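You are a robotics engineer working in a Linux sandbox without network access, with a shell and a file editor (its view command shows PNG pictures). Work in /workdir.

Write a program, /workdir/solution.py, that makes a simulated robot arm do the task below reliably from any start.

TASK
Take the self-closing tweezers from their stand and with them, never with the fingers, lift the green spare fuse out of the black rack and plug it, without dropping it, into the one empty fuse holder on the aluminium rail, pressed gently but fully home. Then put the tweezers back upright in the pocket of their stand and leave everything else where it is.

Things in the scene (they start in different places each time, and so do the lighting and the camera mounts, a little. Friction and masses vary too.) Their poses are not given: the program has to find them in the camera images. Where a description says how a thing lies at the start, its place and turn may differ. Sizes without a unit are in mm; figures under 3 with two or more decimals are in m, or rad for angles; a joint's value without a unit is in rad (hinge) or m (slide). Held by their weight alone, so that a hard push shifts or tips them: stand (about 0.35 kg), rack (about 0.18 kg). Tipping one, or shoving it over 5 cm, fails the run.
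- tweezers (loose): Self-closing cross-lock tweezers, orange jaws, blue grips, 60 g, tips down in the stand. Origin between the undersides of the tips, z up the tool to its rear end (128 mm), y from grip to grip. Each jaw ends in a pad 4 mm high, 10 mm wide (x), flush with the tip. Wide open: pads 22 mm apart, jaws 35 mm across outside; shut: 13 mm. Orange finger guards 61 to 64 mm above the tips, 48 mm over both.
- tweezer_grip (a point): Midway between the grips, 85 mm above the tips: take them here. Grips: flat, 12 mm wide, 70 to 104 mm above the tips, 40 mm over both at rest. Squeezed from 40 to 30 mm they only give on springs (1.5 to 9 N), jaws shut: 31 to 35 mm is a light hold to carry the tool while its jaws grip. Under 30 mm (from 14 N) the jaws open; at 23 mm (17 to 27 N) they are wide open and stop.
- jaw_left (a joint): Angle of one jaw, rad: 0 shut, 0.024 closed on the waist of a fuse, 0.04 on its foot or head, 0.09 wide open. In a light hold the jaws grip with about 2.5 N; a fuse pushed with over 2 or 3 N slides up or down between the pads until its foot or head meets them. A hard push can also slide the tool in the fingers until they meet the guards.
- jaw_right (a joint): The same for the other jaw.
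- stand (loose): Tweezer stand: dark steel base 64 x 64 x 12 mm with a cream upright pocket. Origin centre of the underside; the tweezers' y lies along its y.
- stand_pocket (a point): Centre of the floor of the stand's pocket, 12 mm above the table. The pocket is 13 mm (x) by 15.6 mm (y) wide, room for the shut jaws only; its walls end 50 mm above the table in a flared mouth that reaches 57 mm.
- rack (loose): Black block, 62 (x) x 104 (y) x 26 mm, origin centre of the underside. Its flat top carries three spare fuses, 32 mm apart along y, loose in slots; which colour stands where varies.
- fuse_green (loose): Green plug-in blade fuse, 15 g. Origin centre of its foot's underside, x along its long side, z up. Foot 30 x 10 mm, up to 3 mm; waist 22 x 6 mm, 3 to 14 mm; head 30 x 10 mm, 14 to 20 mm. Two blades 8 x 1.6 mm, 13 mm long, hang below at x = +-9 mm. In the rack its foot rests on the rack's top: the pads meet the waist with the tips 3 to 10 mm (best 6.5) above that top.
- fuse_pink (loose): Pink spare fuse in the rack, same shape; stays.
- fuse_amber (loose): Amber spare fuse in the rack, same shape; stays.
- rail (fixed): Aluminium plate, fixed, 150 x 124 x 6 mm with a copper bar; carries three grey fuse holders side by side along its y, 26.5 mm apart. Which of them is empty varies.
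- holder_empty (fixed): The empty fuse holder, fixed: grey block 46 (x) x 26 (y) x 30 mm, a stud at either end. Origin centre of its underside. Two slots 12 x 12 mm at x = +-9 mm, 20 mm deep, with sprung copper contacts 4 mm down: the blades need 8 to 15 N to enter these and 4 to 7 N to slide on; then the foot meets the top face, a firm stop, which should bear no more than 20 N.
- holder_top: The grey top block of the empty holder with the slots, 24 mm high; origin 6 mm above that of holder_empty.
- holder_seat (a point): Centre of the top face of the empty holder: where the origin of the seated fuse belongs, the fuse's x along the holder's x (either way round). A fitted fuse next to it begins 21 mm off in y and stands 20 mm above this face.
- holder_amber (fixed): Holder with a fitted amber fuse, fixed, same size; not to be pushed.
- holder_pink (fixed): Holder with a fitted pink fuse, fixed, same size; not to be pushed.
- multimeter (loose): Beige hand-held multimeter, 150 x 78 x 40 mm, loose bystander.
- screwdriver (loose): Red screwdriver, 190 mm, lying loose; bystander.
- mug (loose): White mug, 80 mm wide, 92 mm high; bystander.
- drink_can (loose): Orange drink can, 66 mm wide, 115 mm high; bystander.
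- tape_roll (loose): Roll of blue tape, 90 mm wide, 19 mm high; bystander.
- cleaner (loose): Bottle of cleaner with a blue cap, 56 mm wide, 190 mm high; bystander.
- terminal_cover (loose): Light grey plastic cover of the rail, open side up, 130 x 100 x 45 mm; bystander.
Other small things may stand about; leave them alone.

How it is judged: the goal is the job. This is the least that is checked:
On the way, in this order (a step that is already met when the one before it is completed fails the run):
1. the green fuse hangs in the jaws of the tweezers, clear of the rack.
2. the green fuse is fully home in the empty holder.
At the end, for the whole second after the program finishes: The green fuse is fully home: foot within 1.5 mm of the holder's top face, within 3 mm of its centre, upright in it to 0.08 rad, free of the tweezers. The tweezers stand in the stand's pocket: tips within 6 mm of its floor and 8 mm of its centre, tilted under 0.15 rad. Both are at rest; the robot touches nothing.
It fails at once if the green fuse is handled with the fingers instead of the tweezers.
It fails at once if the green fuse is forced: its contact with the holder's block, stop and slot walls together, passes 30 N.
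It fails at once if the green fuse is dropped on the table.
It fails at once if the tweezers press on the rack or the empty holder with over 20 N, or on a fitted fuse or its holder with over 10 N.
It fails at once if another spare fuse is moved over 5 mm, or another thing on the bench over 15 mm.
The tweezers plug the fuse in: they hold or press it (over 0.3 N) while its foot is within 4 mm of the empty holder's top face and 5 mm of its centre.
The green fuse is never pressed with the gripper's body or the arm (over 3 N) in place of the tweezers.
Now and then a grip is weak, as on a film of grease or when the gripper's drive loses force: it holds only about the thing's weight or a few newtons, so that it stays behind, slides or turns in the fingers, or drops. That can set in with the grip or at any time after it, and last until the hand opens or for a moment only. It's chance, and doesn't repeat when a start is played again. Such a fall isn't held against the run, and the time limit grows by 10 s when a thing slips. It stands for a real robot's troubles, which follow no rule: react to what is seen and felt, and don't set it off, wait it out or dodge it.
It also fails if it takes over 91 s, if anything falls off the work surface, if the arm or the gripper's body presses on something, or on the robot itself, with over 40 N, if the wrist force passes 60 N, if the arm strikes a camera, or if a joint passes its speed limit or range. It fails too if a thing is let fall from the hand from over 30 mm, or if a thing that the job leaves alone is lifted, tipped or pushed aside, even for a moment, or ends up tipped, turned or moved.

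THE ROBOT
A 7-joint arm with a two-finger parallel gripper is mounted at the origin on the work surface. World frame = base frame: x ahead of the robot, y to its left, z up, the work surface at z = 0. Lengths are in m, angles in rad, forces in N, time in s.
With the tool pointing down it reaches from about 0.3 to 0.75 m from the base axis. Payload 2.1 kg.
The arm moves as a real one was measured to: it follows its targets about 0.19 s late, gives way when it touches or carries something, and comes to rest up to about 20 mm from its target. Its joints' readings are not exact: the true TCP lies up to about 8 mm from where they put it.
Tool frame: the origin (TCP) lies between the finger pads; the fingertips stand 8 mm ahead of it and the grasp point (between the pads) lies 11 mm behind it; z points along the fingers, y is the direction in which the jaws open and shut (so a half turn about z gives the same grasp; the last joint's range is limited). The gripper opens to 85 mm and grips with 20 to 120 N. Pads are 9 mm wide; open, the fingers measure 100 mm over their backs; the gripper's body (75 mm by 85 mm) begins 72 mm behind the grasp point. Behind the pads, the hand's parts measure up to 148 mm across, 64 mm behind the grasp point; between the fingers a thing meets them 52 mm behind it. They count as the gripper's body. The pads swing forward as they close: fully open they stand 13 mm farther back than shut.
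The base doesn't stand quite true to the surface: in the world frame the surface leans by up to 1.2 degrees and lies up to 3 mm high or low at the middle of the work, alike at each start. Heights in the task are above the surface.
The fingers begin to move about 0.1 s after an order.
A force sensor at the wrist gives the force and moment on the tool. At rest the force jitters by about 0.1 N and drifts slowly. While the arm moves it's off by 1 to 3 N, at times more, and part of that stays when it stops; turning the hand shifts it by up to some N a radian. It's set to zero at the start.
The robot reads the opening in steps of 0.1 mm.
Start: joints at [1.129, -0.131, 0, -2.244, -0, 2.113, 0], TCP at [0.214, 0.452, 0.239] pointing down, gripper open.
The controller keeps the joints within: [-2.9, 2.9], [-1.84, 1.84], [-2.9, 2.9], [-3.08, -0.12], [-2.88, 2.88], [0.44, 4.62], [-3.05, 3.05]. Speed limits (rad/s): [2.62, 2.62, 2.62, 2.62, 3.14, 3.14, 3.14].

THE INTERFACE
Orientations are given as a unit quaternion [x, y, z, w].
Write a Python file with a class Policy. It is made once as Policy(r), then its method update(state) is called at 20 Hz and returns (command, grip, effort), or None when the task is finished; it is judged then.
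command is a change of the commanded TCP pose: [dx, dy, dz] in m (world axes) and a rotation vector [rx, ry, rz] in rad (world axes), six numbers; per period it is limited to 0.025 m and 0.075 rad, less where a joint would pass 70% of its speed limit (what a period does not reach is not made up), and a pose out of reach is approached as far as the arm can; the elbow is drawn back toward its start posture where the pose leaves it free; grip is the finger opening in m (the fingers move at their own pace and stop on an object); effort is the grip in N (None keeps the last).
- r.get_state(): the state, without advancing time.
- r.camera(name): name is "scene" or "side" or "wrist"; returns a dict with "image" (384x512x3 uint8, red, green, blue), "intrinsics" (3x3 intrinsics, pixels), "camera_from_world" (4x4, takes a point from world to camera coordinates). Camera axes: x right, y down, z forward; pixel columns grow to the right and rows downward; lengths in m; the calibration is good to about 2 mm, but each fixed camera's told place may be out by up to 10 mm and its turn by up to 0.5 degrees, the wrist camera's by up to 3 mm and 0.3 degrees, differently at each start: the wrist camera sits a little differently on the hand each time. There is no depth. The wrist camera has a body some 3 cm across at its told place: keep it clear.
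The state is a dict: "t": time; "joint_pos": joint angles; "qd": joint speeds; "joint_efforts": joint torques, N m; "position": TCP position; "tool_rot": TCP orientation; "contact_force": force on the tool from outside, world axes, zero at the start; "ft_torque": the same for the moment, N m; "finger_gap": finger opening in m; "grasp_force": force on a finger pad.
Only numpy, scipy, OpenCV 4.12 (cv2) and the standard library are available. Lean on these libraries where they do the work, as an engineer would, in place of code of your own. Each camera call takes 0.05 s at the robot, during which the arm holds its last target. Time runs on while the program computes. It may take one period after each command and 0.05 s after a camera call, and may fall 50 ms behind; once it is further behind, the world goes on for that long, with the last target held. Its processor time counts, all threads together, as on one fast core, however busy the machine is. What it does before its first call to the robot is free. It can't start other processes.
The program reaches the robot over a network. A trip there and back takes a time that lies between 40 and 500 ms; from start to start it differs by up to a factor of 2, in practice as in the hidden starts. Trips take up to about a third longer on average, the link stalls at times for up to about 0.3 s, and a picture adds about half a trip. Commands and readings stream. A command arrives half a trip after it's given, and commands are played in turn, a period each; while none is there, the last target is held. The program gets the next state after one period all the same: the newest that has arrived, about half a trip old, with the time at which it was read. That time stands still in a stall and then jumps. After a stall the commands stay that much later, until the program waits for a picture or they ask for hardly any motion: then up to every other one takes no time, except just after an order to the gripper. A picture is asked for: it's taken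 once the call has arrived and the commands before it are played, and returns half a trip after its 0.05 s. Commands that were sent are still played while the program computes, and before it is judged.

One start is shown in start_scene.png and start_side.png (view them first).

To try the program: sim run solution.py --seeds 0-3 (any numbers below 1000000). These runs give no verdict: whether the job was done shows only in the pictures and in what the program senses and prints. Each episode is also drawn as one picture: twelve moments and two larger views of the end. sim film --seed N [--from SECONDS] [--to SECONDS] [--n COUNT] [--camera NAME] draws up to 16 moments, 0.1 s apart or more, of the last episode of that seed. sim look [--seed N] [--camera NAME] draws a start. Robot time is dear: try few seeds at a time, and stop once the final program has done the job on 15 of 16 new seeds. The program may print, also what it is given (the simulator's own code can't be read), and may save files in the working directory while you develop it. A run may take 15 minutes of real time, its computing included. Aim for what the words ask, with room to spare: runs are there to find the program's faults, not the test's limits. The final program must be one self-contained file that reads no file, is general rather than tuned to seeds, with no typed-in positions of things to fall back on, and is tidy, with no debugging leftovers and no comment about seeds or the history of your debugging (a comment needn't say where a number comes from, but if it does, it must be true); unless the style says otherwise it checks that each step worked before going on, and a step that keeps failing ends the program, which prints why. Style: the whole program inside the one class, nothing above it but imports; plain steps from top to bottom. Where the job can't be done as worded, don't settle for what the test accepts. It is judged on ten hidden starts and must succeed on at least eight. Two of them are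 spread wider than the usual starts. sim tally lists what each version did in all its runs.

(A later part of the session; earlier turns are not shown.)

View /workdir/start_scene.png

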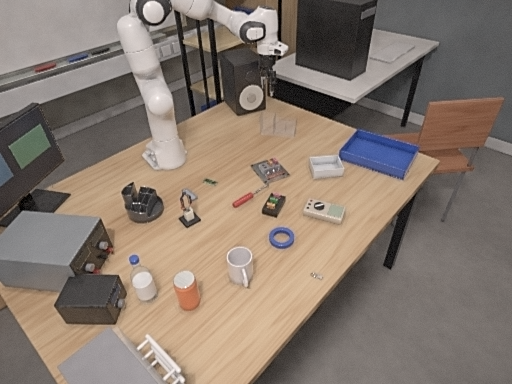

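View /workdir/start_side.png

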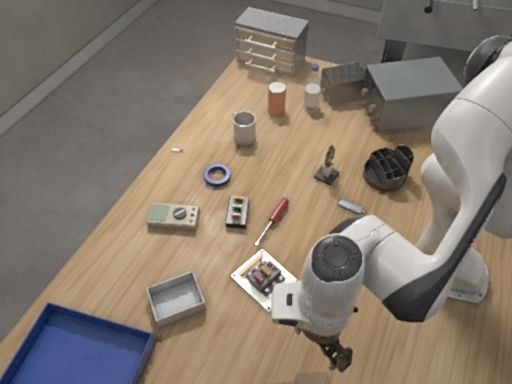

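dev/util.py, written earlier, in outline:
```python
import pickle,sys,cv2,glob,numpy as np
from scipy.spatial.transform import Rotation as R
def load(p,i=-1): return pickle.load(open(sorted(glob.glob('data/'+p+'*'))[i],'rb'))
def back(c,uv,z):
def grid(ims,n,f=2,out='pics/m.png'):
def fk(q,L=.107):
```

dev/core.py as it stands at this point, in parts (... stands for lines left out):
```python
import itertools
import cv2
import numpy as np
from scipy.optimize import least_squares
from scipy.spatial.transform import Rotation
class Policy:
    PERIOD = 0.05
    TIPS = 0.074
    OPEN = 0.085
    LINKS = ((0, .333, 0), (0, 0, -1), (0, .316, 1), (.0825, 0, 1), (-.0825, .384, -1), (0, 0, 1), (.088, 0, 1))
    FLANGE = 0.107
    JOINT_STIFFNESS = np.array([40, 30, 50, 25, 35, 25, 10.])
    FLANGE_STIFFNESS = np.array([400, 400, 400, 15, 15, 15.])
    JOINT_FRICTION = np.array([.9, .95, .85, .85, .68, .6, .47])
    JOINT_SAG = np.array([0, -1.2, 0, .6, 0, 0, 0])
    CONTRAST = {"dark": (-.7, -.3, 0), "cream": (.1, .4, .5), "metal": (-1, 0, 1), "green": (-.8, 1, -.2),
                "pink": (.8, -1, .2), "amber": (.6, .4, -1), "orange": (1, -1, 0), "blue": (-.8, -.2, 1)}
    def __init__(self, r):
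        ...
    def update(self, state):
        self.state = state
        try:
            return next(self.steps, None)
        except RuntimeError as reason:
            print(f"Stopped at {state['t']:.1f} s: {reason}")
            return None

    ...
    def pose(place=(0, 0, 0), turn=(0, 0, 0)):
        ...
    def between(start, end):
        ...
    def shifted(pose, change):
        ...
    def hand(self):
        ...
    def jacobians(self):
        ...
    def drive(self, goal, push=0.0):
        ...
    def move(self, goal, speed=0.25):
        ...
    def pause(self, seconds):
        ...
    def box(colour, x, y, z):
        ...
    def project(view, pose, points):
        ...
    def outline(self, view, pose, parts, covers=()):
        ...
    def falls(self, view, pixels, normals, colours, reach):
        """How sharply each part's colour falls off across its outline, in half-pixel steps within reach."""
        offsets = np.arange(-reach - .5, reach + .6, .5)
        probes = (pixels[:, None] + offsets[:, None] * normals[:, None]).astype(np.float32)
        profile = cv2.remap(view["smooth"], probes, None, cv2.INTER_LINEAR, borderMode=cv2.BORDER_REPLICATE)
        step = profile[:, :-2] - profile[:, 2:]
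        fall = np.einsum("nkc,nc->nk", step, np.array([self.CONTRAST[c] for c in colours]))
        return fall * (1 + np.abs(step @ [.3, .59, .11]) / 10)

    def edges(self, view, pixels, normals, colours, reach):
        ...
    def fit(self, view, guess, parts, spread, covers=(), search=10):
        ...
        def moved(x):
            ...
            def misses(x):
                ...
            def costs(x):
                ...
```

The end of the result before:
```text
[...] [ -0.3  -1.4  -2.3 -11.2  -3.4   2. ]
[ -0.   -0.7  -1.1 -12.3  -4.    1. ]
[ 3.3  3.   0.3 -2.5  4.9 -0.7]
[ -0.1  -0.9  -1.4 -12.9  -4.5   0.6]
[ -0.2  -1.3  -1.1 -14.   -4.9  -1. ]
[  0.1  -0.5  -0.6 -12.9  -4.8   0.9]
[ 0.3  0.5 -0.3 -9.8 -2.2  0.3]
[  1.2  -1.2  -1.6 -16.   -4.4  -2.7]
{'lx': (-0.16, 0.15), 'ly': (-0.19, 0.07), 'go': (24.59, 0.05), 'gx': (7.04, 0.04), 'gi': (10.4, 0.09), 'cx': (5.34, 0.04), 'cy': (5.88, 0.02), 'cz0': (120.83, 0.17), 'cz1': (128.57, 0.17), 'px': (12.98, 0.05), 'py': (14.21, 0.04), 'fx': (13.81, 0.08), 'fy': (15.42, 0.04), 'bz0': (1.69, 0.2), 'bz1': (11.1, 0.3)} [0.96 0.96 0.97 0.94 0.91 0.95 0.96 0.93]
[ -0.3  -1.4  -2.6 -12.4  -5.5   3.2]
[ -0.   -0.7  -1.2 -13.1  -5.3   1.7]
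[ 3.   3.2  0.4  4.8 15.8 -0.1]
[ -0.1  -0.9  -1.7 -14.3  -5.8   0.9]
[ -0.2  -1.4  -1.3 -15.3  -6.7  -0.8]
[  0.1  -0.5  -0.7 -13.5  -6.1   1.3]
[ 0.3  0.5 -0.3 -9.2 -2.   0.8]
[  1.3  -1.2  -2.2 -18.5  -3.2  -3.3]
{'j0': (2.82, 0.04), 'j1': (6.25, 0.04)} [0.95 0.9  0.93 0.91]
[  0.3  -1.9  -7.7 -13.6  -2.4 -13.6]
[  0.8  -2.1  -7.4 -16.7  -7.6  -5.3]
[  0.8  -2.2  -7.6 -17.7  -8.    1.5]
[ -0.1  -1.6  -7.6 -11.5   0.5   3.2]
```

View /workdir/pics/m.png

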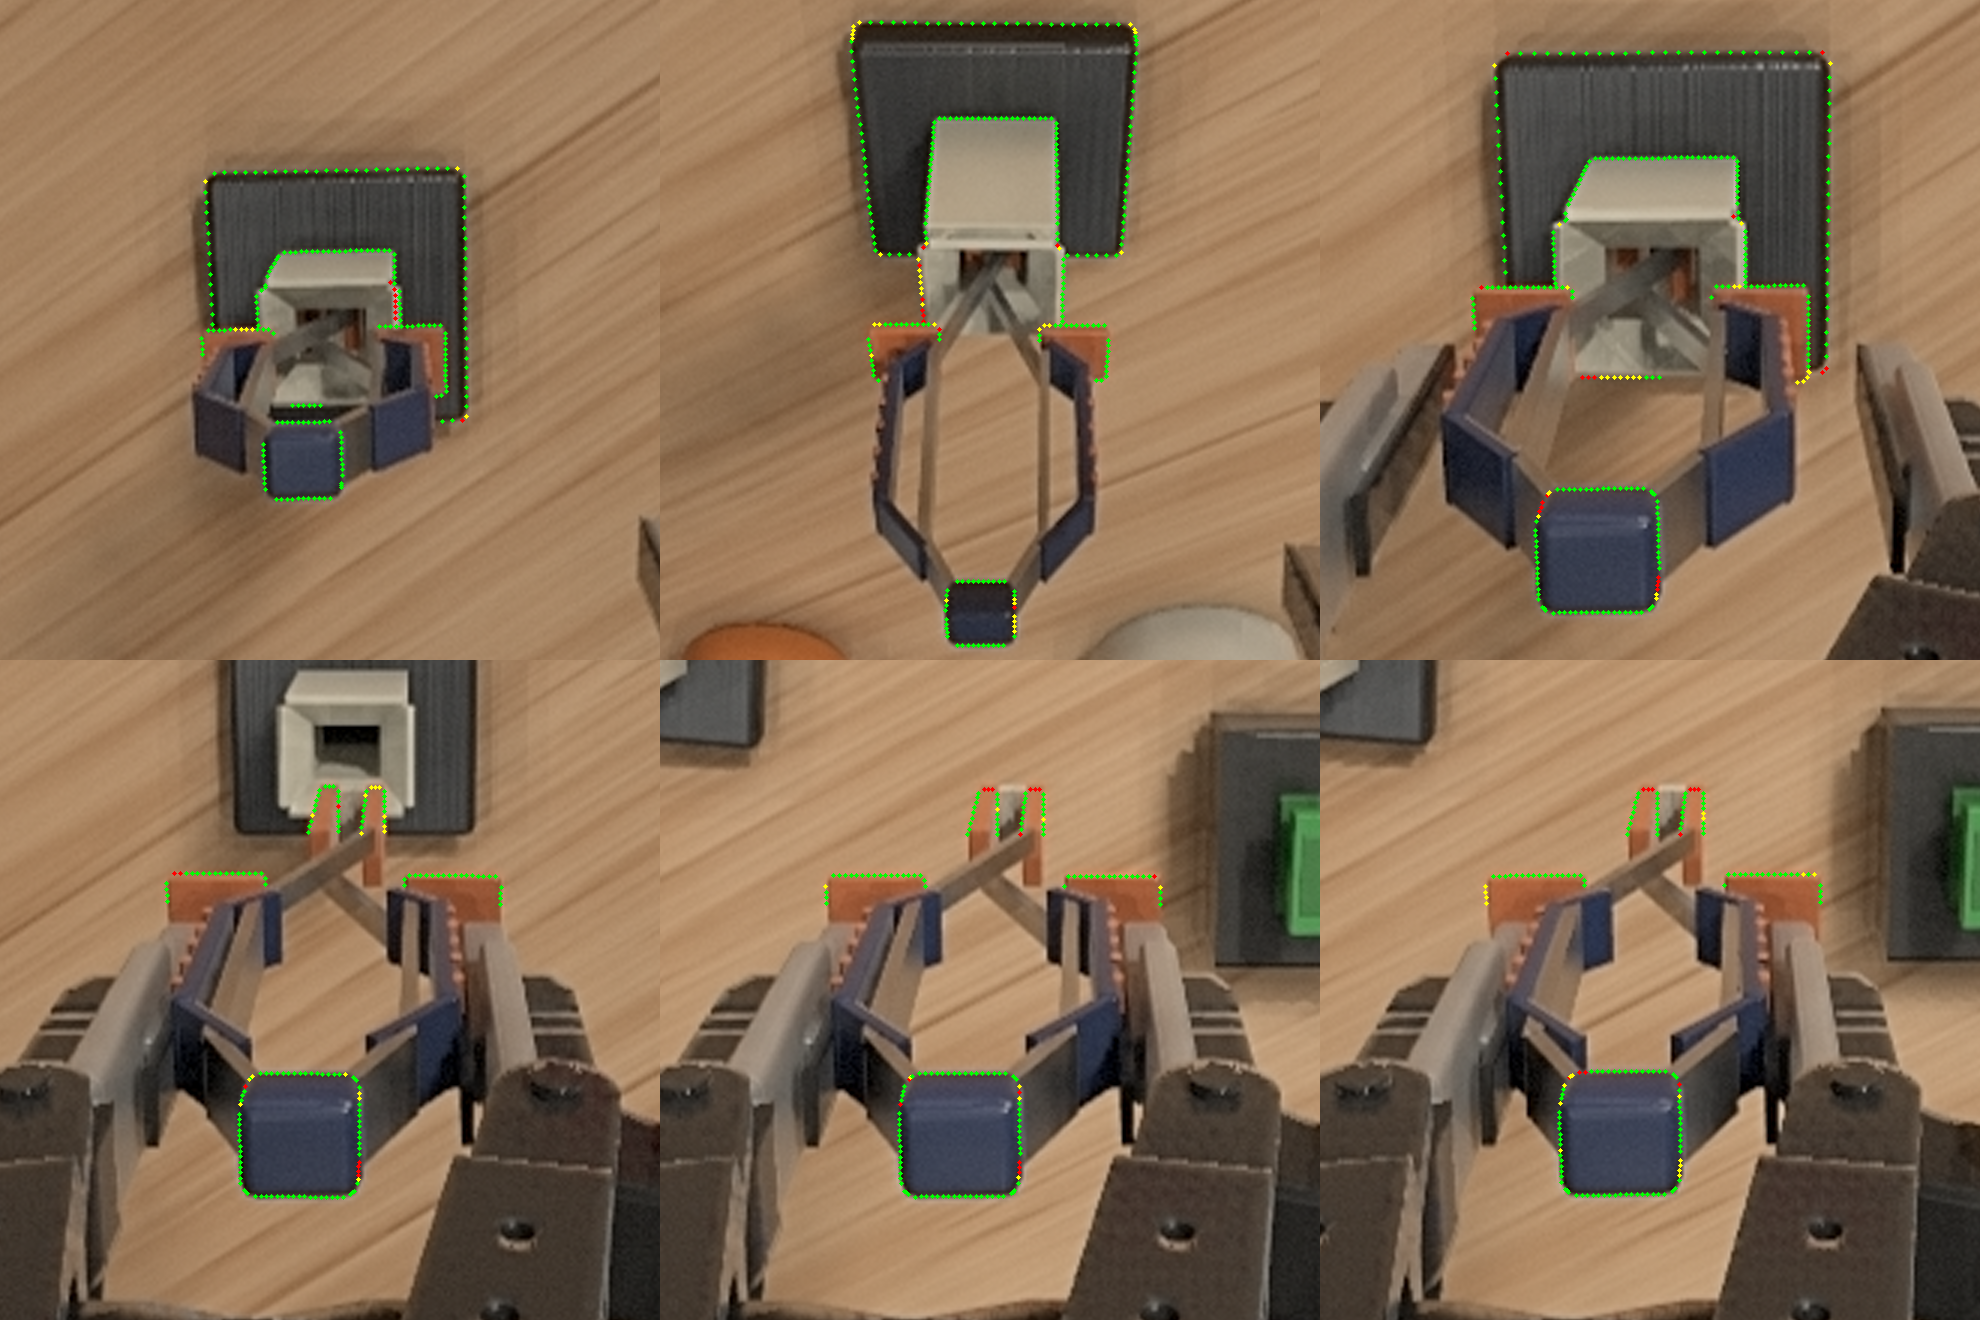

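```bash
cd /workdir; cat > solution.py <<'E'
import itertools

import cv2
import numpy as np
from scipy.optimize import least_squares
from scipy.spatial.transform import Rotation


class Policy:
    """Takes the tweezers, plugs the green fuse into the empty holder and puts the tweezers back.

    Poses are 4x4 matrices. The hand's frame is that of perfectly held tweezers: origin at their tips,
    z up the tool. Things are found by fitting outlines of simple solids to the wrist camera's pictures.
    Each step is a generator that yields one command per period.
    """

    PERIOD = 0.05
    TIPS = 0.074                # from the TCP to the tips of the held tweezers
    TRAVEL_HEIGHT = 0.14        # of the tips, clear of mug and can
    OPEN, CLEAR, HOLD, RELEASE, WIDE = 0.085, 0.060, 0.0313, 0.0238, 0.0232     # finger openings
    EFFORT = 45

    # The arm: modified Denavit-Hartenberg rows (a, d, quarter turns of twist), and how it gives and sticks.
    LINKS = ((0, .333, 0), (0, 0, -1), (0, .316, 1), (.0825, 0, 1), (-.0825, .384, -1), (0, 0, 1), (.088, 0, 1))
    FLANGE = 0.107
    JOINT_STIFFNESS = np.array([40, 30, 50, 25, 35, 25, 10.])
    FLANGE_STIFFNESS = np.array([400, 400, 400, 15, 15, 15.])
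    JOINT_FRICTION = np.array([.9, .95, .85, .85, .68, .6, .47])
    JOINT_SAG = np.array([0, -1.2, 0, .6, 0, 0, 0])

    # Weights of red, green and blue that set each kind of part off from its surroundings.
    CONTRAST = {"dark": (-.7, -.3, 0), "cream": (.1, .4, .5), "metal": (-1, 0, 1), "green": (-.8, 1, -.2),
                "pink": (.8, -1, .2), "amber": (.6, .4, -1), "orange": (1, -1, 0), "blue": (-.8, -.2, 1)}

    # How far a pose may be from its guess: x, y, z in m, then turns about them in rad.
    ON_BENCH = (.006, .006, .006, .012, .012, .06)
    IN_POCKET = (.0005, .0005, .0003, .03, .03, .01)
    IN_FINGERS = (.005, .002, .005, .015, .06, .01)
    IN_SLOTS = (.001, .001, .0002, .005, .005, .03)
    IN_JAWS = (.002, .0005, .0005, .005, .01, .01)

    def __init__(self, r):
        cv2.setNumThreads(1)
        self.r = r
        self.state = r.get_state()
        self.tool_from_hand = self.pose([0, 0, self.TIPS], [np.pi, 0, 0])
        self.sent = self.hand() @ np.linalg.inv(self.tool_from_hand)
        self.path = [self.hand()] * 12          # the latest goals of the hand
        self.trim, self.sliding = np.zeros(6), np.zeros(7)
        self.gap = self.OPEN
        self.held = None                        # the tweezers in the hand's frame
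        self.gripped = None                     # the green fuse in the tweezers' frame
        self.steps = self.job()

    def update(self, state):
        self.state = state
        try:
            return next(self.steps, None)
        except RuntimeError as reason:
            print(f"Stopped at {state['t']:.1f} s: {reason}")
            return None

    # ------------------------------------------------------------------ the job

    def job(self):
        self.calibrate_camera()
        yield from self.survey()
        yield from self.repeat(self.take_tweezers)
        yield from self.repeat(self.pick_fuse)
        yield from self.repeat(self.plug_fuse)
        yield from self.repeat(self.release_fuse)
        yield from self.repeat(self.put_tweezers_back)
        print(f"Done at {self.state['t']:.1f} s.")

    def repeat(self, step):
        """Runs a step, which returns what went wrong or None, until it works."""
        for _ in range(3):
            trouble = yield from step()
            if trouble is None:
                return
            print(f"{step.__name__} at {self.state['t']:.1f} s: {trouble}")
        raise RuntimeError(f"{step.__name__} keeps failing: {trouble}")

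    def calibrate_camera(self):
        """Finds how the camera really sits on the hand from where it sees the open fingertips."""
        picture = self.r.camera("wrist")
        self.told_mount = self.mount = picture["camera_from_world"] @ self.hand()
        view = self.prepare(picture)
        fingertips = self.pose([0, 0, .0803])
        seen, quality = self.fit(view, view["hand"] @ fingertips, self.fingertip_model(), [.002] * 3 + [.001] * 3, search=14)
        if quality < .6:
            raise RuntimeError("the wrist camera does not show the fingertips")
        self.mount = picture["camera_from_world"] @ seen @ np.linalg.inv(fingertips)

    def survey(self):
        """Sweeps the camera over the arm's reach until stand, rack and rail have been seen."""
        kinds = {
            "stand": ("blue", {None: self.stand_model() + self.placed(self.tweezers_model()[2:], z=12)}),
            "rack": ("green", {order: self.rack_model(order) for order in itertools.permutations(("green", "pink", "amber"))}),
            "rail": ("pink", {order: self.rail_model(order) for order in itertools.permutations((None, "pink", "amber"))})}
        best = dict.fromkeys(kinds, (0, None, None))
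        sweep = [(.5, .26), (.5, .05), (.5, -.16), (.58, -.3), (.62, -.08), (.62, .14), (.55, .38), (.38, .3), (.38, 0), (.38, -.3)]
        for x, y in sweep:
            yield from self.move(self.pose([x, y, .32]), speed=.4, haste=1.6)
            yield from self.pause(.15)
            view = self.look()
            for name, (colour, layouts) in kinds.items():
                best[name] = max(best[name], self.spot(view, colour, layouts), key=lambda found: found[0])
            missing = [name for name, found in best.items() if found[0] < .55]
            if not missing:
                break
        else:
            raise RuntimeError("could not find the " + " and the ".join(missing))
        self.stand = self.facing(best["stand"][1])
        _, self.rack, self.spares = best["rack"]
        _, self.rail, self.fitted = best["rail"]

    def take_tweezers(self):
        yield from self.travel(self.stand @ self.pose([0, 0, .075]))
        self.gap = self.CLEAR
        yield from self.settle(.003)
        tweezers = self.find_tweezers_in_stand(self.look())
        if tweezers is None:
            return "the tweezers are not to be seen in their stand"
        if (yield from self.descend(tweezers, limit=8)):
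            return "the fingers met something on the way down"
        yield from self.settle(.001)
        yield from self.grip(self.HOLD)
        self.held = np.linalg.inv(self.hand()) @ tweezers
        yield from self.move(self.stand @ self.pose([0, 0, .1]) @ np.linalg.inv(self.held), speed=.1)
        yield from self.pause(.2)
        if not self.measure_held(self.look()):
            self.held = None
            yield from self.grip(self.OPEN)
            return "the tweezers stayed behind"

    def pick_fuse(self):
        slot = self.pose([0, .032 * (self.spares.index("green") - 1), .026])
        yield from self.travel(self.facing(self.rack @ slot) @ self.pose([0, 0, .036]) @ np.linalg.inv(self.held))
        yield from self.settle(.003)
        view = self.look()
        if not self.measure_held(view):
            return "the tweezers are not to be seen in the hand"
        self.rack, quality = self.fit(view, self.rack, self.rack_model(self.spares), self.ON_BENCH, self.covers(view), search=16)
        fuse, green = self.fit(view, self.facing(self.rack @ slot), self.fuse_model("green"), self.IN_SLOTS, self.covers(view), search=3)
        if min(quality, green) < .5:
            return "the green fuse is not to be seen in the rack"

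        yield from self.grip(self.WIDE)
        if self.state["finger_gap"] > self.RELEASE + .001:
            yield from self.grip(self.HOLD)
            return "the jaws do not open"
        blocked = yield from self.descend(fuse @ self.pose([0, 0, .0065]) @ np.linalg.inv(self.held), limit=5)
        if blocked:
            yield from self.rise(.03)
            yield from self.grip(self.HOLD)
            return "the jaws met something on the way down"
        yield from self.settle(.001)
        yield from self.grip(self.HOLD)
        self.gripped = self.pose((np.linalg.inv(self.hand() @ self.held) @ fuse)[:3, 3] * [1, 0, 1])
        yield from self.rise(.05, speed=.06)
        yield from self.pause(.2)
        view = self.look()
        if not (self.measure_held(view) and self.measure_gripped(view)):
            self.gripped = None
            return "the fuse stayed behind"

    def plug_fuse(self):
        yield from self.travel(self.hand_for_fuse(.022))
        yield from self.settle(.002)
        view = self.look()
        if not (self.measure_held(view) and self.measure_gripped(view)):
            return "the fuse is not to be seen in the jaws"
        self.rail, quality = self.fit(view, self.rail, self.rail_model(self.fitted), self.ON_BENCH, self.covers(view), search=16)
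        if quality < .5:
            return "the rail is not to be seen"
        yield from self.move(self.hand_for_fuse(.016), speed=.02)
        yield from self.settle(.0008)
        trouble = yield from self.press_home()
        if trouble:
            yield from self.rise(.025)
        return trouble

    def press_home(self):
        """Pushes with a rising force until the foot rests on the holder, then takes the force off."""
        unloaded = yield from self.force_at_rest()
        line = self.path[-1]
        push, firm, trouble = 0.0, 0, "the fuse does not go home"
        for _ in range(round(8 / self.PERIOD)):
            force = self.state["contact_force"][2] - unloaded
            height = (np.linalg.inv(self.seat()) @ self.hand() @ self.held)[2, 3]
            still = abs(self.jacobians()[0][2] @ self.state["qd"]) < .002
            deep = height < .006
            firm = firm + 1 if deep and still and force > 11 else 0
            if firm >= 6:
                trouble = None
                break
            if force > 7 and height > .0145:
                trouble = "the blades miss the slots"
                break
            wanted = 13 if deep else 18
            push = np.clip(push + self.PERIOD * np.clip(2 * (wanted - force), -7, 2.5 if force < 3 else 6), 0, 23)
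            depth = (np.linalg.inv(line) @ self.hand())[2, 3]
            yield self.drive(line @ self.pose([0, 0, depth - .001]), push)
        for share in np.linspace(1, 0, 12):
            yield self.drive(self.path[-1], push * share)
        yield from self.rise(.002)
        return trouble

    def release_fuse(self):
        yield from self.grip(self.RELEASE)
        if self.state["finger_gap"] > self.RELEASE + .001:
            return "the jaws do not open"
        self.gripped = None
        yield from self.rise(.04, speed=.05)
        yield from self.grip(self.HOLD)
        view = self.look()
        self.measure_held(view)
        self.rail, _ = self.fit(view, self.rail, self.rail_model(self.fitted), self.ON_BENCH, self.covers(view))
        fuse, quality = self.fit(view, self.seat(), self.fuse_model("green"), self.IN_SLOTS, self.covers(view), search=5)
        if quality < .5 or np.linalg.norm(fuse[:3, 3] - self.seat()[:3, 3]) > .003:
            raise RuntimeError("the released fuse is not in its seat")

    def put_tweezers_back(self):
        yield from self.travel(self.stand @ self.pose([0, 0, .07]) @ np.linalg.inv(self.held))
        yield from self.settle(.002)
        view = self.look()
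        if not self.measure_held(view):
            return "the tweezers are not to be seen in the hand"
        self.stand, quality = self.fit(view, self.stand, self.stand_model(), self.ON_BENCH, self.covers(view))
        if quality < .5:
            return "the stand is not to be seen"
        yield from self.move(self.stand @ self.pose([0, 0, .06]) @ np.linalg.inv(self.held), speed=.03)
        yield from self.settle(.0012)
        yield from self.descend(self.stand @ self.pose([0, 0, .012]) @ np.linalg.inv(self.held), limit=4)
        yield from self.pause(.3)
        if (np.linalg.inv(self.stand) @ self.hand() @ self.held)[2, 3] > .02:
            return "the tips do not reach the pocket's floor"
        yield from self.grip(self.CLEAR)
        self.held = None
        yield from self.rise(.075, speed=.1)
        yield from self.pause(.3)
        if self.find_tweezers_in_stand(self.look()) is None:
            raise RuntimeError("the tweezers are not standing in the pocket")

    # ------------------------------------------------------------------ where things are

    def seat(self):
        return self.facing(self.rail @ self.pose([0, .0265 * (self.fitted.index(None) - 1), .036]))

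    def hand_for_fuse(self, height):
        """The hand's pose that holds the gripped fuse this high above its seat."""
        return self.seat() @ self.pose([0, 0, height]) @ np.linalg.inv(self.held @ self.gripped)

    def find_tweezers_in_stand(self, view):
        whole = self.stand_model() + self.placed(self.tweezers_model()[2:], z=12)
        self.stand, quality = self.fit(view, self.stand, whole, self.ON_BENCH, self.covers(view), search=16)
        floor = self.stand @ self.pose([0, 0, .012])
        tweezers, seen = self.fit(view, floor, self.tweezers_model()[2:], self.IN_POCKET, self.covers(view))
        return tweezers if min(quality, seen) > .5 else None

    def measure_held(self, view):
        model = self.tweezers_model(jaw=0 if self.gripped is None else .024)
        pose, quality = self.fit(view, view["hand"] @ self.held, model, self.IN_FINGERS, [(view["hand"], self.hand_model())])
        if quality > .5:
            self.held = np.linalg.inv(view["hand"]) @ pose
        return quality > .5

    def measure_gripped(self, view):
        tweezers = view["hand"] @ self.held
        pose, quality = self.fit(view, tweezers @ self.gripped, self.fuse_model("green"), self.IN_JAWS, self.covers(view, fuse=False), search=5)
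        if quality > .5:
            self.gripped = np.linalg.inv(tweezers) @ pose
        return quality > .5

    def covers(self, view, fuse=True):
        """The hand and what it carries, as (pose, model) pairs that hide what lies behind them."""
        covers = [(view["hand"], self.hand_model())]
        if self.held is not None:
            covers.append((view["hand"] @ self.held, self.tweezers_model(jaw=0 if self.gripped is None else .024)))
        if self.gripped is not None and fuse:
            covers.append((view["hand"] @ self.held @ self.gripped, self.fuse_model("green")))
        return covers

    # ------------------------------------------------------------------ models
    # A model is a list of convex parts (colour, corners), lowest first. Sizes are given in mm, as seen
    # with their rounded edges. A part without a colour only hides others.

    @staticmethod
    def solid(colour, *boxes):
        """The hull of boxes, each three spans: (from, to), or a half width about zero."""
        corners = [c for box in boxes for c in itertools.product(*[(-s, s) if np.isscalar(s) else s for s in box])]
        return colour, np.array(corners) / 1000

    @staticmethod
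    def placed(parts, x=0, y=0, z=0):
        return [(colour, corners + np.array([x, y, z]) / 1000) for colour, corners in parts]

    @staticmethod
    def mirrored(*parts):
        return [(colour, corners * [1, side, 1]) for colour, corners in parts for side in (1, -1)]

    def fingertip_model(self):
        return self.mirrored(self.solid("dark", (4.1, (42.7, 49.4), (0, 36))),
                             self.solid(None, ((-7, 0), (46, 58), (13, 13)), ((-12, 0), (44, 62), (46, 46))),
                             self.solid(None, (9, (40, 62), (33, 46))))

    def hand_model(self):
        y = 500 * self.state["finger_gap"]
        z = 67 + 13 * (self.state["finger_gap"] / self.OPEN) ** 3
        finger = self.solid(None, (5, (y - 1, y + 9), (z, z)), (8, (y - 1, y + 24), (z + 25, z + 25)))
        links = self.solid(None, ((-8, 30), (.75 * y, 85), (z + 47, 150)))
        return self.mirrored(finger, links) + [self.solid(None, ((5, 40), 40, (137, 150)))]

    def tweezers_model(self, jaw=0.0):
        def swung(part, angle):
            return part[0], part[1] + np.outer(.122 - part[1][:, 2], [0, angle, 0])
        jaws = swung(self.solid("orange", (5, (2.8, 6.25), (0, 35))), jaw)
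        crossing = self.solid(None, (5, 6 + 80 * jaw, (35, 35)), (5, 11, (58, 58)))
        guard = swung(self.solid("orange", (7, (10.3, 24.35), (61, 64))), -jaw)
        grip = self.solid(None, (6.5, (8, 19), (66, 66)), (6.5, (10, 20), (104, 104)), (6, (3, 10), (118, 118)))
        cap = self.solid("blue", (4.3, 4.8, (120.8, 128.5)), (4.3, 5.8, (121.8, 127.5)), (5.3, 4.8, (121.8, 127.5)))
        return self.mirrored(jaws) + [crossing] + self.mirrored(guard, grip) + [cap]

    def stand_model(self):
        return [self.solid("dark", (31.8, 31.8, (1.7, 11))), self.solid("cream", (12.9, 14.1, (12, 50))),
                self.solid("cream", (11.7, 15.3, (55, 57))), self.solid("cream", (13.7, 13.3, (55, 57)))]

    def fuse_model(self, colour):
        return [self.solid(colour, box) for box in ((15, 5, (.7, 2.3)), (11, 3, (3, 14)), (15, 5, (15, 19)))]

    def rack_model(self, order):
        fuses = [self.placed(self.fuse_model(colour), y=32 * (i - 1), z=26) for i, colour in enumerate(order)]
        return sum(fuses, [self.solid("dark", (31, 52, (1.2, 24.8)))])

    def rail_model(self, order):
        screw = self.solid("dark", (2.2, 3.9, (8, 8)), (4.5, 0, (8, 8)))
        terminal = [self.solid("orange", (7.2, 6.9, (19, 19))), self.solid(None, (4, 4, (19, 25)))]
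        contacts = [self.solid("orange", (5, 4, (29, 29)))]
        parts = [self.solid("metal", (75, 62, (0, 6))), self.solid("orange", ((52, 63), 46.3, (15, 18)))]
        for x, y in itertools.product((-68, 68), (-55, 55)):
            parts += self.placed([screw], x, y)
        for x, y in itertools.product((-33.1, 33.1), (-26.5, 0, 26.5)):
            parts += self.placed(terminal, x, y)
        parts.append(self.solid(None, (23, 39.5, (6, 36))))
        for x in (-9, 9):
            parts += self.placed(contacts, x, 26.5 * (order.index(None) - 1))
        for colour in filter(None, order):
            parts += self.placed(self.fuse_model(colour), y=26.5 * (order.index(colour) - 1), z=36)
        return parts

    # ------------------------------------------------------------------ seeing

    def look(self):
        return self.prepare(self.r.camera("wrist"))

    def prepare(self, picture):
        hand = np.linalg.inv(picture["camera_from_world"]) @ self.told_mount
        return {"image": cv2.GaussianBlur(picture["image"].astype(np.float32), (0, 0), .7), "hand": hand,
                "matrix": picture["intrinsics"] @ (self.mount @ np.linalg.inv(hand))[:3]}

    @staticmethod
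    def project(view, pose, points):
        matrix = view["matrix"] @ pose
        pixels = points @ matrix[:, :3].T + matrix[:, 3]
        return pixels[..., :2] / pixels[..., 2:]

    @staticmethod
    def colour_masks(view):
        """Which pixels have which colour, judged against the bench that fills most of the picture."""
        if "masks" not in view:
            r, g, b = cv2.split(view["image"] * np.float32([170, 132, 95] / np.median(view["image"][:240:6, ::6], axis=(0, 1))))
            view["masks"] = {
                "green": (g > 1.25 * r) & (g > 1.25 * b) & (g > 40),
                "pink": (r > 1.3 * g) & (r < 2.2 * g) & (b > .95 * g) & (r > 70),
                "amber": (r > 1.2 * g) & (r < 1.75 * g) & (b < .62 * g) & (r > 70),
                "orange": (r > 1.45 * g) & (b < .9 * g) & (r > 50),
                "blue": (b > 1.12 * r) & (b > 1.08 * g) & (b > 25),
                "dark": r < 100, "metal": (r < 1.3 * b) & (r > 70), "cream": (r < 1.45 * b) & (r > 70)}
        return view["masks"]

    def spot(self, view, colour, layouts):
        """Tries each layout, at every turn, on each blob of a colour. Returns (quality, pose, layout's key)."""
        masks = self.colour_masks(view)
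        _, _, stats, centres = cv2.connectedComponentsWithStats(masks[colour].astype(np.uint8))
        angles = np.radians(np.arange(0, 360, 5))
        turns = Rotation.from_euler("z", angles).as_matrix()
        best, matrix = (.55, None, None), view["matrix"]
        for centre in centres[1:][(stats[1:, cv2.CC_STAT_AREA] > 30) & (stats[1:, cv2.CC_STAT_AREA] < 900)]:
            for key, parts in layouts.items():
                tops = [(c, corners[corners[:, 2] == corners[:, 2].max()]) for c, corners in parts if c]
                anchor = [top for c, top in tops if c == colour][-1].mean(axis=0)
                x, y, w = np.linalg.solve(np.c_[matrix[:, :2], matrix[:, 2] * anchor[2] + matrix[:, 3]], [*centre, 1])
                places = [x / w, y / w, anchor[2]] - turns @ anchor
                shares = []
                for c in dict(tops):
                    points = np.concatenate([.75 * top + .25 * top.mean(axis=0) for other, top in tops if other == c])
                    pixels = self.project(view, np.eye(4), points @ turns.transpose(0, 2, 1) + places[:, None])
                    shares.append(cv2.remap(masks[c].astype(np.float32), pixels.astype(np.float32), None, cv2.INTER_LINEAR).mean(axis=1))
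                scores = np.mean(shares, axis=0)
                if scores.max() > best[0]:
                    best = scores.max(), self.pose(places[scores.argmax()], [0, 0, angles[scores.argmax()]]), key
        _, guess, key = best
        if guess is None:
            return 0, None, None
        pose, quality = self.fit(view, guess, layouts[key], self.ON_BENCH, self.covers(view), search=6)
        return quality, pose, key

    def outline(self, view, pose, parts, covers):
        """Points on the visible outlines of a model's parts, with their normals in the picture and their colours."""
        drawn = [(colour, corners, self.project(view, pose, corners)) for colour, corners in parts]
        drawn += [(None, corners, self.project(view, at, corners)) for at, model in covers for _, corners in model]
        labels = np.full(view["image"].shape[:2], -1, np.int16)
        points, normals, owners = [np.zeros((0, 3))], [], []
        for index, (colour, corners, pixels) in enumerate(drawn):
            ring = cv2.convexHull(pixels.astype(np.float32), returnPoints=False)[:, 0]
            cv2.fillConvexPoly(labels, np.round(pixels[ring] * 16).astype(np.int32), index, shift=4)
            for a, b in zip(ring, np.roll(ring, -1)) if colour else ():
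                along = pixels[b] - pixels[a]
                length = np.hypot(*along)
                if length > 4:
                    share = np.linspace(1.5, length - 1.5, int(min(length / 2, 24)) + 1) / length
                    points.append(corners[a] + np.outer(share, corners[b] - corners[a]))
                    normals += [[along[1] / length, -along[0] / length]] * len(share)
                    owners += [index] * len(share)
        points, normals, owners = np.concatenate(points), np.reshape(normals, (-1, 2)), np.array(owners, int)
        pixels, size = self.project(view, pose, points), np.array(labels.shape[::-1])
        inner, outer = (labels[tuple(np.clip(np.round(pixels + k * normals), 0, size - 1).astype(int).T[::-1])] for k in (-1.5, 2.5))
        colours = np.array([str(part[0]) for part in drawn] + [""])
        seen = (colours[inner] == colours[owners]) & (colours[outer] != colours[owners]) & (outer < owners)
        seen &= np.all((pixels > 5) & (pixels < size - 6), axis=1)
        return points[seen], normals[seen], colours[owners[seen]]

    def falls(self, view, pixels, normals, colours, reach):
        """How sharply each point's colour falls off along its normal, every half pixel within reach.

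        Colour is blurred in the pictures and brightness is not, so a step in brightness adds weight.
        """
        offsets = np.arange(-reach - .5, reach + .6, .5)
        probes = (pixels[:, None] + offsets[:, None] * normals[:, None]).astype(np.float32)
        profile = cv2.remap(view["image"], probes, None, cv2.INTER_LINEAR, borderMode=cv2.BORDER_REPLICATE)
        step = profile[:, :-2] - profile[:, 2:]
        fall = np.einsum("nkc,nc->nk", step, np.array([self.CONTRAST[c] for c in colours]))
        return fall * (1 + np.abs(step @ [.3, .59, .11]) / 10)

    def edges(self, view, pixels, normals, colours, reach):
        """The distance from each point to the best edge along its normal, and whether there is one."""
        fall = self.falls(view, pixels, normals, colours, reach + .5)
        offsets, rows = np.arange(-reach, reach + .1, .5), np.arange(len(pixels))
        peak = (fall[:, 1:-1] >= fall[:, :-2]) & (fall[:, 1:-1] > fall[:, 2:])
        best = np.argmax(fall[:, 1:-1] * peak / (1 + (offsets / reach) ** 2), axis=1)
        before, top, after = (fall[rows, best + k] for k in range(3))
        distance = offsets[best] + .25 * (before - after) / np.minimum(before - 2 * top + after, -1e-6)
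        return distance, peak[rows, best] & (top > 2)

    def fit(self, view, guess, parts, spread, covers=(), search=10):
        """Fits a model's outline to the picture, within search pixels of the guess.

        Returns the pose and the share of the outline that lies on an edge of the right colour.
        """
        def moved(x):
            return guess @ self.pose(x[:3] * spread[:3], x[3:] * spread[3:])

        def misses(x):
            return (np.sum((self.project(view, moved(x), points) - pixels) * normals, axis=1) - distance)[found]

        def costs(x):
            miss = misses(x)
            return np.r_[miss / (1 + (miss / (.3 * reach)) ** 2) ** power, x]

        change = np.zeros(6)
        for reach, power in ((4, .25), (3, .5), (2, .5)):
            points, normals, colours = self.outline(view, moved(change), parts, covers)
            if len(points) < 12:
                return guess, 0.0
            pixels = self.project(view, moved(change), points)
            if not change.any():
                shifts = np.mgrid[-search:search + 1, -search:search + 1].reshape(2, -1).T
                shifts = shifts[np.hypot(*shifts.T) <= search]
                votes = np.sqrt(np.clip(self.falls(view, pixels, normals, colours, search), 0, 20))
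                votes = np.take_along_axis(votes, np.round(2 * (normals @ shifts.T + search)).astype(int), 1)
                pixels = pixels + shifts[votes.sum(axis=0).argmax()]
            distance, found = self.edges(view, pixels, normals, colours, reach)
            change = least_squares(costs, change, method="lm", xtol=1e-3, ftol=1e-4, max_nfev=70).x
        return moved(change), np.sum(np.abs(misses(change)) < 1) / len(points)

    # ------------------------------------------------------------------ moving

    def travel(self, goal):
        """Goes to a pose from above, crossing the bench at a safe height."""
        here = self.path[-1]
        if np.linalg.norm(goal[:2, 3] - here[:2, 3]) > .02:
            if here[2, 3] < self.TRAVEL_HEIGHT - .02:
                yield from self.rise(self.TRAVEL_HEIGHT - .02 - here[2, 3], speed=.2)
            yield from self.move(self.shifted(goal, [0, 0, self.TRAVEL_HEIGHT - goal[2, 3], 0, 0, 0]))
        yield from self.move(goal)

    def rise(self, height, speed=.08):
        yield from self.move(self.shifted(self.path[-1], [0, 0, height, 0, 0, 0]), speed)

    def descend(self, goal, limit):
        """Goes down slowly; stops and returns True if the hand is pushed back with more than limit."""
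        unloaded = yield from self.force_at_rest()
        pushed = 0
        for command in itertools.chain(self.move(goal, speed=.045), self.pause(.3)):
            yield command
            pushed = pushed + 1 if self.state["contact_force"][2] - unloaded > limit else 0
            if pushed == 2:
                self.path[-1] = self.hand()
                return True
        return False

    def force_at_rest(self):
        forces = []
        for command in self.pause(.2):
            yield command
            forces.append(self.state["contact_force"][2])
        return np.mean(forces)

    def grip(self, gap):
        """Moves the fingers gently to an opening and waits for them."""
        while self.gap != gap:
            pace = .005 if self.gap > .046 else .0015
            self.gap = float(np.clip(gap, self.gap - pace, self.gap + pace))
            yield self.drive(self.path[-1])
        for command in self.pause(.9):
            yield command
            if abs(self.state["finger_gap"] - gap) < .0004:
                break

    def settle(self, tolerance):
        """Waits, for a while at most, until the tips rest near their goal."""
        near = 0
        for command in self.pause(2.5):
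            yield command
            error = self.between(self.hand(), self.path[-1])[:3] * [1, 1, .7]
            near = near + 1 if np.linalg.norm(error) < tolerance else 0
            if near == 5:
                break

    def pause(self, seconds):
        for _ in range(round(seconds / self.PERIOD)):
            yield self.drive(self.path[-1])

    def move(self, goal, speed=.3, haste=1.0):
        start = self.path[-1]
        change = self.between(start, goal)
        way, turn = np.linalg.norm(change[:3]), np.linalg.norm(change[3:])
        seconds = max(1.5 * way / speed, 3.8 * np.sqrt(way) / haste, 1.5 * turn, .2)
        for u in np.linspace(0, 1, int(seconds / self.PERIOD) + 1)[1:]:
            yield self.drive(self.shifted(start, change * u * u * (3 - 2 * u)))

    def drive(self, goal, push=0.0):
        """One period's command to bring the hand to a goal, pushing down there with a force.

        The arm is a spring with dry friction in its joints, so the target is set ahead of the goal by the
        stretch that overcomes friction, sag and the push. A slow trim removes what is left.
        """
        self.path = self.path[1:] + [goal]
        hand = self.hand()
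        due = min(self.path[:-5], key=lambda past: np.linalg.norm(past[:3, 3] - hand[:3, 3]))
        error, ahead = self.between(hand, due), self.between(due, goal)
        tips, flange = self.jacobians()
        inverse, speeds = np.linalg.pinv(tips), np.asarray(self.state["qd"])
        wanted = inverse @ (ahead + error * np.repeat([1, .55], 3)) + .9 * (speeds - inverse @ tips @ speeds)
        self.sliding += .6 * (np.clip(wanted / .002, -1, 1) - self.sliding)
        calm = 1 / (1 + (np.linalg.norm(ahead[:3]) / .015) ** 2)
        stuck = 1 / (1 + (np.linalg.norm(tips[:3] @ speeds) / .001) ** 2 + (np.linalg.norm(ahead[:3]) / .0005) ** 2)
        limit = np.repeat([.004, .02], 3)
        self.trim += self.PERIOD * np.repeat([.35 * calm + .8 * stuck, .22 * calm], 3) * np.clip(error, -limit, limit)
        self.trim = np.clip(self.trim, -2 * limit, 2 * limit)

        weight = 0 if self.held is None else .65
        torque = self.JOINT_FRICTION * self.sliding + self.JOINT_SAG + (weight - push) * tips[2]
        stiffness = flange.T * self.FLANGE_STIFFNESS @ flange + np.diag(self.JOINT_STIFFNESS)
        target = self.shifted(goal, self.trim + tips @ np.linalg.solve(stiffness, torque))
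        command = self.between(self.sent, target @ np.linalg.inv(self.tool_from_hand))
        command /= max(1, np.linalg.norm(command[:3]) / .024, np.linalg.norm(command[3:]) / .07)
        self.sent = self.shifted(self.sent, command)
        return command, self.gap, self.EFFORT

    def jacobians(self):
        """The arm's Jacobians at the tips and at the flange."""
        frame, frames = np.eye(4), []
        for (a, d, twist), angle in zip(self.LINKS, self.state["joint_pos"]):
            c, s, flat = np.cos(angle), np.sin(angle), 1 - abs(twist)
            frame = frame @ [[c, -s, 0, a], [s * flat, c * flat, -twist, -d * twist], [s * twist, c * twist, flat, d * flat], [0, 0, 0, 1]]
            frames.append(frame)
        axes, origins = np.array(frames)[:, :3, 2], np.array(frames)[:, :3, 3]
        return [np.c_[np.cross(axes, point - origins), axes].T for point in (self.hand()[:3, 3], origins[-1] + self.FLANGE * axes[-1])]

    # ------------------------------------------------------------------ poses

    def hand(self):
        return self.pose(self.state["position"], Rotation.from_quat(self.state["tool_rot"]).as_rotvec()) @ self.tool_from_hand

    @staticmethod
    def pose(place=(0, 0, 0), turn=(0, 0, 0)):
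        pose = np.eye(4)
        pose[:3, :3], pose[:3, 3] = cv2.Rodrigues(np.array(turn, float))[0], place
        return pose

    def facing(self, pose):
        """The pose or its half turn about z, whichever has its x pointing away from the robot."""
        return pose if pose[:2, 0] @ pose[:2, 3] > 0 else pose @ self.pose(turn=[0, 0, np.pi])

    @staticmethod
    def between(start, end):
        """The shift and the rotation vector, in world axes, from one pose to another."""
        return np.r_[end[:3, 3] - start[:3, 3], Rotation.from_matrix(end[:3, :3] @ start[:3, :3].T).as_rotvec()]

    def shifted(self, pose, change):
        moved = self.pose(pose[:3, 3] + change[:3], change[3:])
        moved[:3, :3] = moved[:3, :3] @ pose[:3, :3]
        return moved
E
cat > dev/off.py <<'E'
import sys;sys.path.insert(0,'dev');sys.path.insert(0,'.')
from util import *
import time
from solution import Policy
class FR:
    def __init__(s,pics): s.pics=pics;s.i=0
    def get_state(s): return s.pics[s.i][2]
    def camera(s,n): return s.pics[s.i][1]
def draw(P,v,T,parts,covers=(),f=2,crop=None):
    im=cv2.resize(np.clip(v['image'],0,255).astype(np.uint8),None,fx=f,fy=f,interpolation=cv2.INTER_CUBIC)
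    pts,n,c=P.outline(v,T,parts,covers); px=P.project(v,T,pts)
    if len(px):
      sh,ok=P.edges(v,px,n,c,2)
      for p,s,o in zip(px,sh,ok): cv2.circle(im,tuple(np.round((p+.5)*f-.5).astype(int)),1+(f>2),(0,255,0) if o and abs(s)<.5 else (255,255,0) if o and abs(s)<1 else (255,0,0),-1)
    if crop:
        m=np.clip((px.min(0)+px.max(0))/2-crop/2 if len(px) else np.zeros(2),0,[512-crop,384-crop]).astype(int)*f; im=im[m[1]:m[1]+crop*f,m[0]:m[0]+crop*f]
    return im
E
cat > dev/t1.py <<'E'
from off import *
import itertools
I=[]
for k in range(8):
    pics=load('p3',k)[1]; r=FR(pics); s=Policy(r); s.calibrate_camera()
    kinds = {
            "stand": ("blue", {None: s.stand_model() + s.placed(s.tweezers_model()[2:], z=12)}),
            "rack": ("green", {order: s.rack_model(order) for order in itertools.permutations(("green", "pink", "amber"))}),
            "rail": ("pink", {order: s.rail_model(order) for order in itertools.permutations((None, "pink", "amber"))})}
    for n,(c,l) in kinds.items():
        for i in range(1,5):
            r.i=i; v=s.look(); t=time.process_time(); q,T,key=s.spot(v,c,l)
            if q: print(k+1,n,i,round(q,2),(T[:3,3]*1e3).round(1),np.degrees(R.from_matrix(T[:3,:3]).as_euler('xyz')).round(1),key,round(time.process_time()-t,3))
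    r.i=3;v=s.look();m=s.colour_masks(v);im=np.zeros((384,512,3),np.uint8)
    for c,col in dict(dark=(50,50,50),cream=(200,200,150),metal=(170,170,170),orange=(255,80,0),amber=(255,200,0),pink=(255,100,200),green=(0,255,0),blue=(0,0,255)).items(): im[m[c]]=col
    I.append(im)
grid(I,4,1)
E
python3 dev/t1.py
```

View /workdir/pics/m.png

```text
1 rack 2 0.78 [548.7  35.9   2. ] [   0.5    0.1 -178.9] ('green', 'amber', 'pink') 0.022
1 rack 3 0.88 [545.8  35.3  -3.2] [   0.5   -0.  -178.8] ('green', 'amber', 'pink') 0.02
1 rail 1 0.78 [426.7 200.   -4. ] [-0.4 -0.8 11.9] (None, 'pink', 'amber') 0.026
1 rail 2 0.84 [423.5 198.9  -6.7] [-1.3 -0.3 11.9] (None, 'pink', 'amber') 0.029
2 rack 2 0.94 [645.4 -32.9   2.9] [   0.3    0.4 -177.7] ('green', 'pink', 'amber') 0.017
2 rack 3 0.82 [641.3 -33.4   0.9] [-0.4 -0.4  2.4] ('amber', 'pink', 'green') 0.018
2 rack 4 0.88 [637.4 -33.1  -2.9] [   0.6    0.1 -177.5] ('green', 'pink', 'amber') 0.016
2 rail 3 0.64 [486.9 185.2  -5.7] [ -0.7  -1.  -19.3] ('pink', 'amber', None) 0.032
3 stand 4 0.91 [ 420.3 -190.4   -2. ] [  0.5   1.  151.5] None 0.017
3 rack 3 0.84 [ 712.8 -118.5    2.5] [  0.3   0.5 179.3] ('green', 'pink', 'amber') 0.017
3 rail 2 0.74 [461.2 254.1 -10.6] [-0.4 -0.2 -8.4] ('pink', None, 'amber') 0.027
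4 stand 3 0.97 [ 458.2 -174.8   -3.3] [  0.1   0.7 151.9] None 0.017
4 rack 2 0.79 [466.5  70.9  -1.3] [  0.5   0.7 159.8] ('green', 'pink', 'amber') 0.022
4 rack 3 0.95 [463.2  69.8  -1.6] [  0.4   0.5 159.8] ('green', 'pink', 'amber') 0.023
4 rail 1 0.8 [551.7 246.8  -5. ] [ -0.1  -0.7 -22.5] ('amber', 'pink', None) 0.032
5 stand 3 0.96 [ 545.7 -261.7   -6.1] [  0.1   0.4 165.3] None 0.017
5 rack 2 0.94 [592.8 -63.    2.9] [ -0.2  -0.3 -15.3] ('green', 'amber', 'pink') 0.019
5 rack 3 0.86 [589.7 -63.9   0.6] [ -0.4  -0.3 -15.3] ('green', 'amber', 'pink') 0.018
5 rack 4 0.94 [585.8 -64.5  -1.4] [ -0.6  -0.3 -15.3] ('green', 'amber', 'pink') 0.017
5 rail 1 0.91 [484.7 203.4  -5.9] [-0.7 -0.6 21.2] (None, 'pink', 'amber') 0.024
6 rack 3 0.86 [651.1 -38.1   0.9] [   0.6    0.2 -159.7] ('green', 'amber', 'pink') 0.019
6 rack 4 0.92 [647.  -37.7  -2.9] [   0.6   -0.1 -159.7] ('green', 'amber', 'pink') 0.017
6 rail 1 0.76 [632.6 284.2  -4.8] [ -0.2  -0.2 -20.6] ('pink', 'amber', None) 0.025
7 stand 3 0.47 [ 431.8 -245.1   -1.9] [  0.3   0.8 150. ] None 0.022
7 stand 4 0.91 [ 427.6 -243.8    1.3] [  0.6   0.7 161.1] None 0.016
7 rack 3 0.8 [ 674.1 -116.5    3.1] [ -0.4  -0.2 -12.5] ('pink', 'green', 'amber') 0.019
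8 stand 4 0.67 [ 415.9 -262.7    1.6] [ -0.4   0.6 109.7] None 0.015
8 rack 3 0.83 [ 558.5 -134.3    2.5] [  0.   -0.3 -14.1] ('pink', 'green', 'amber') 0.02
8 rack 4 0.96 [ 554.8 -135.5    1.2] [ -0.3  -0.2 -14. ] ('pink', 'green', 'amber') 0.019
8 rail 2 0.8 [525.2 283.5  -7.8] [-0.6 -0.6  6.6] (None, 'pink', 'amber') 0.026
```

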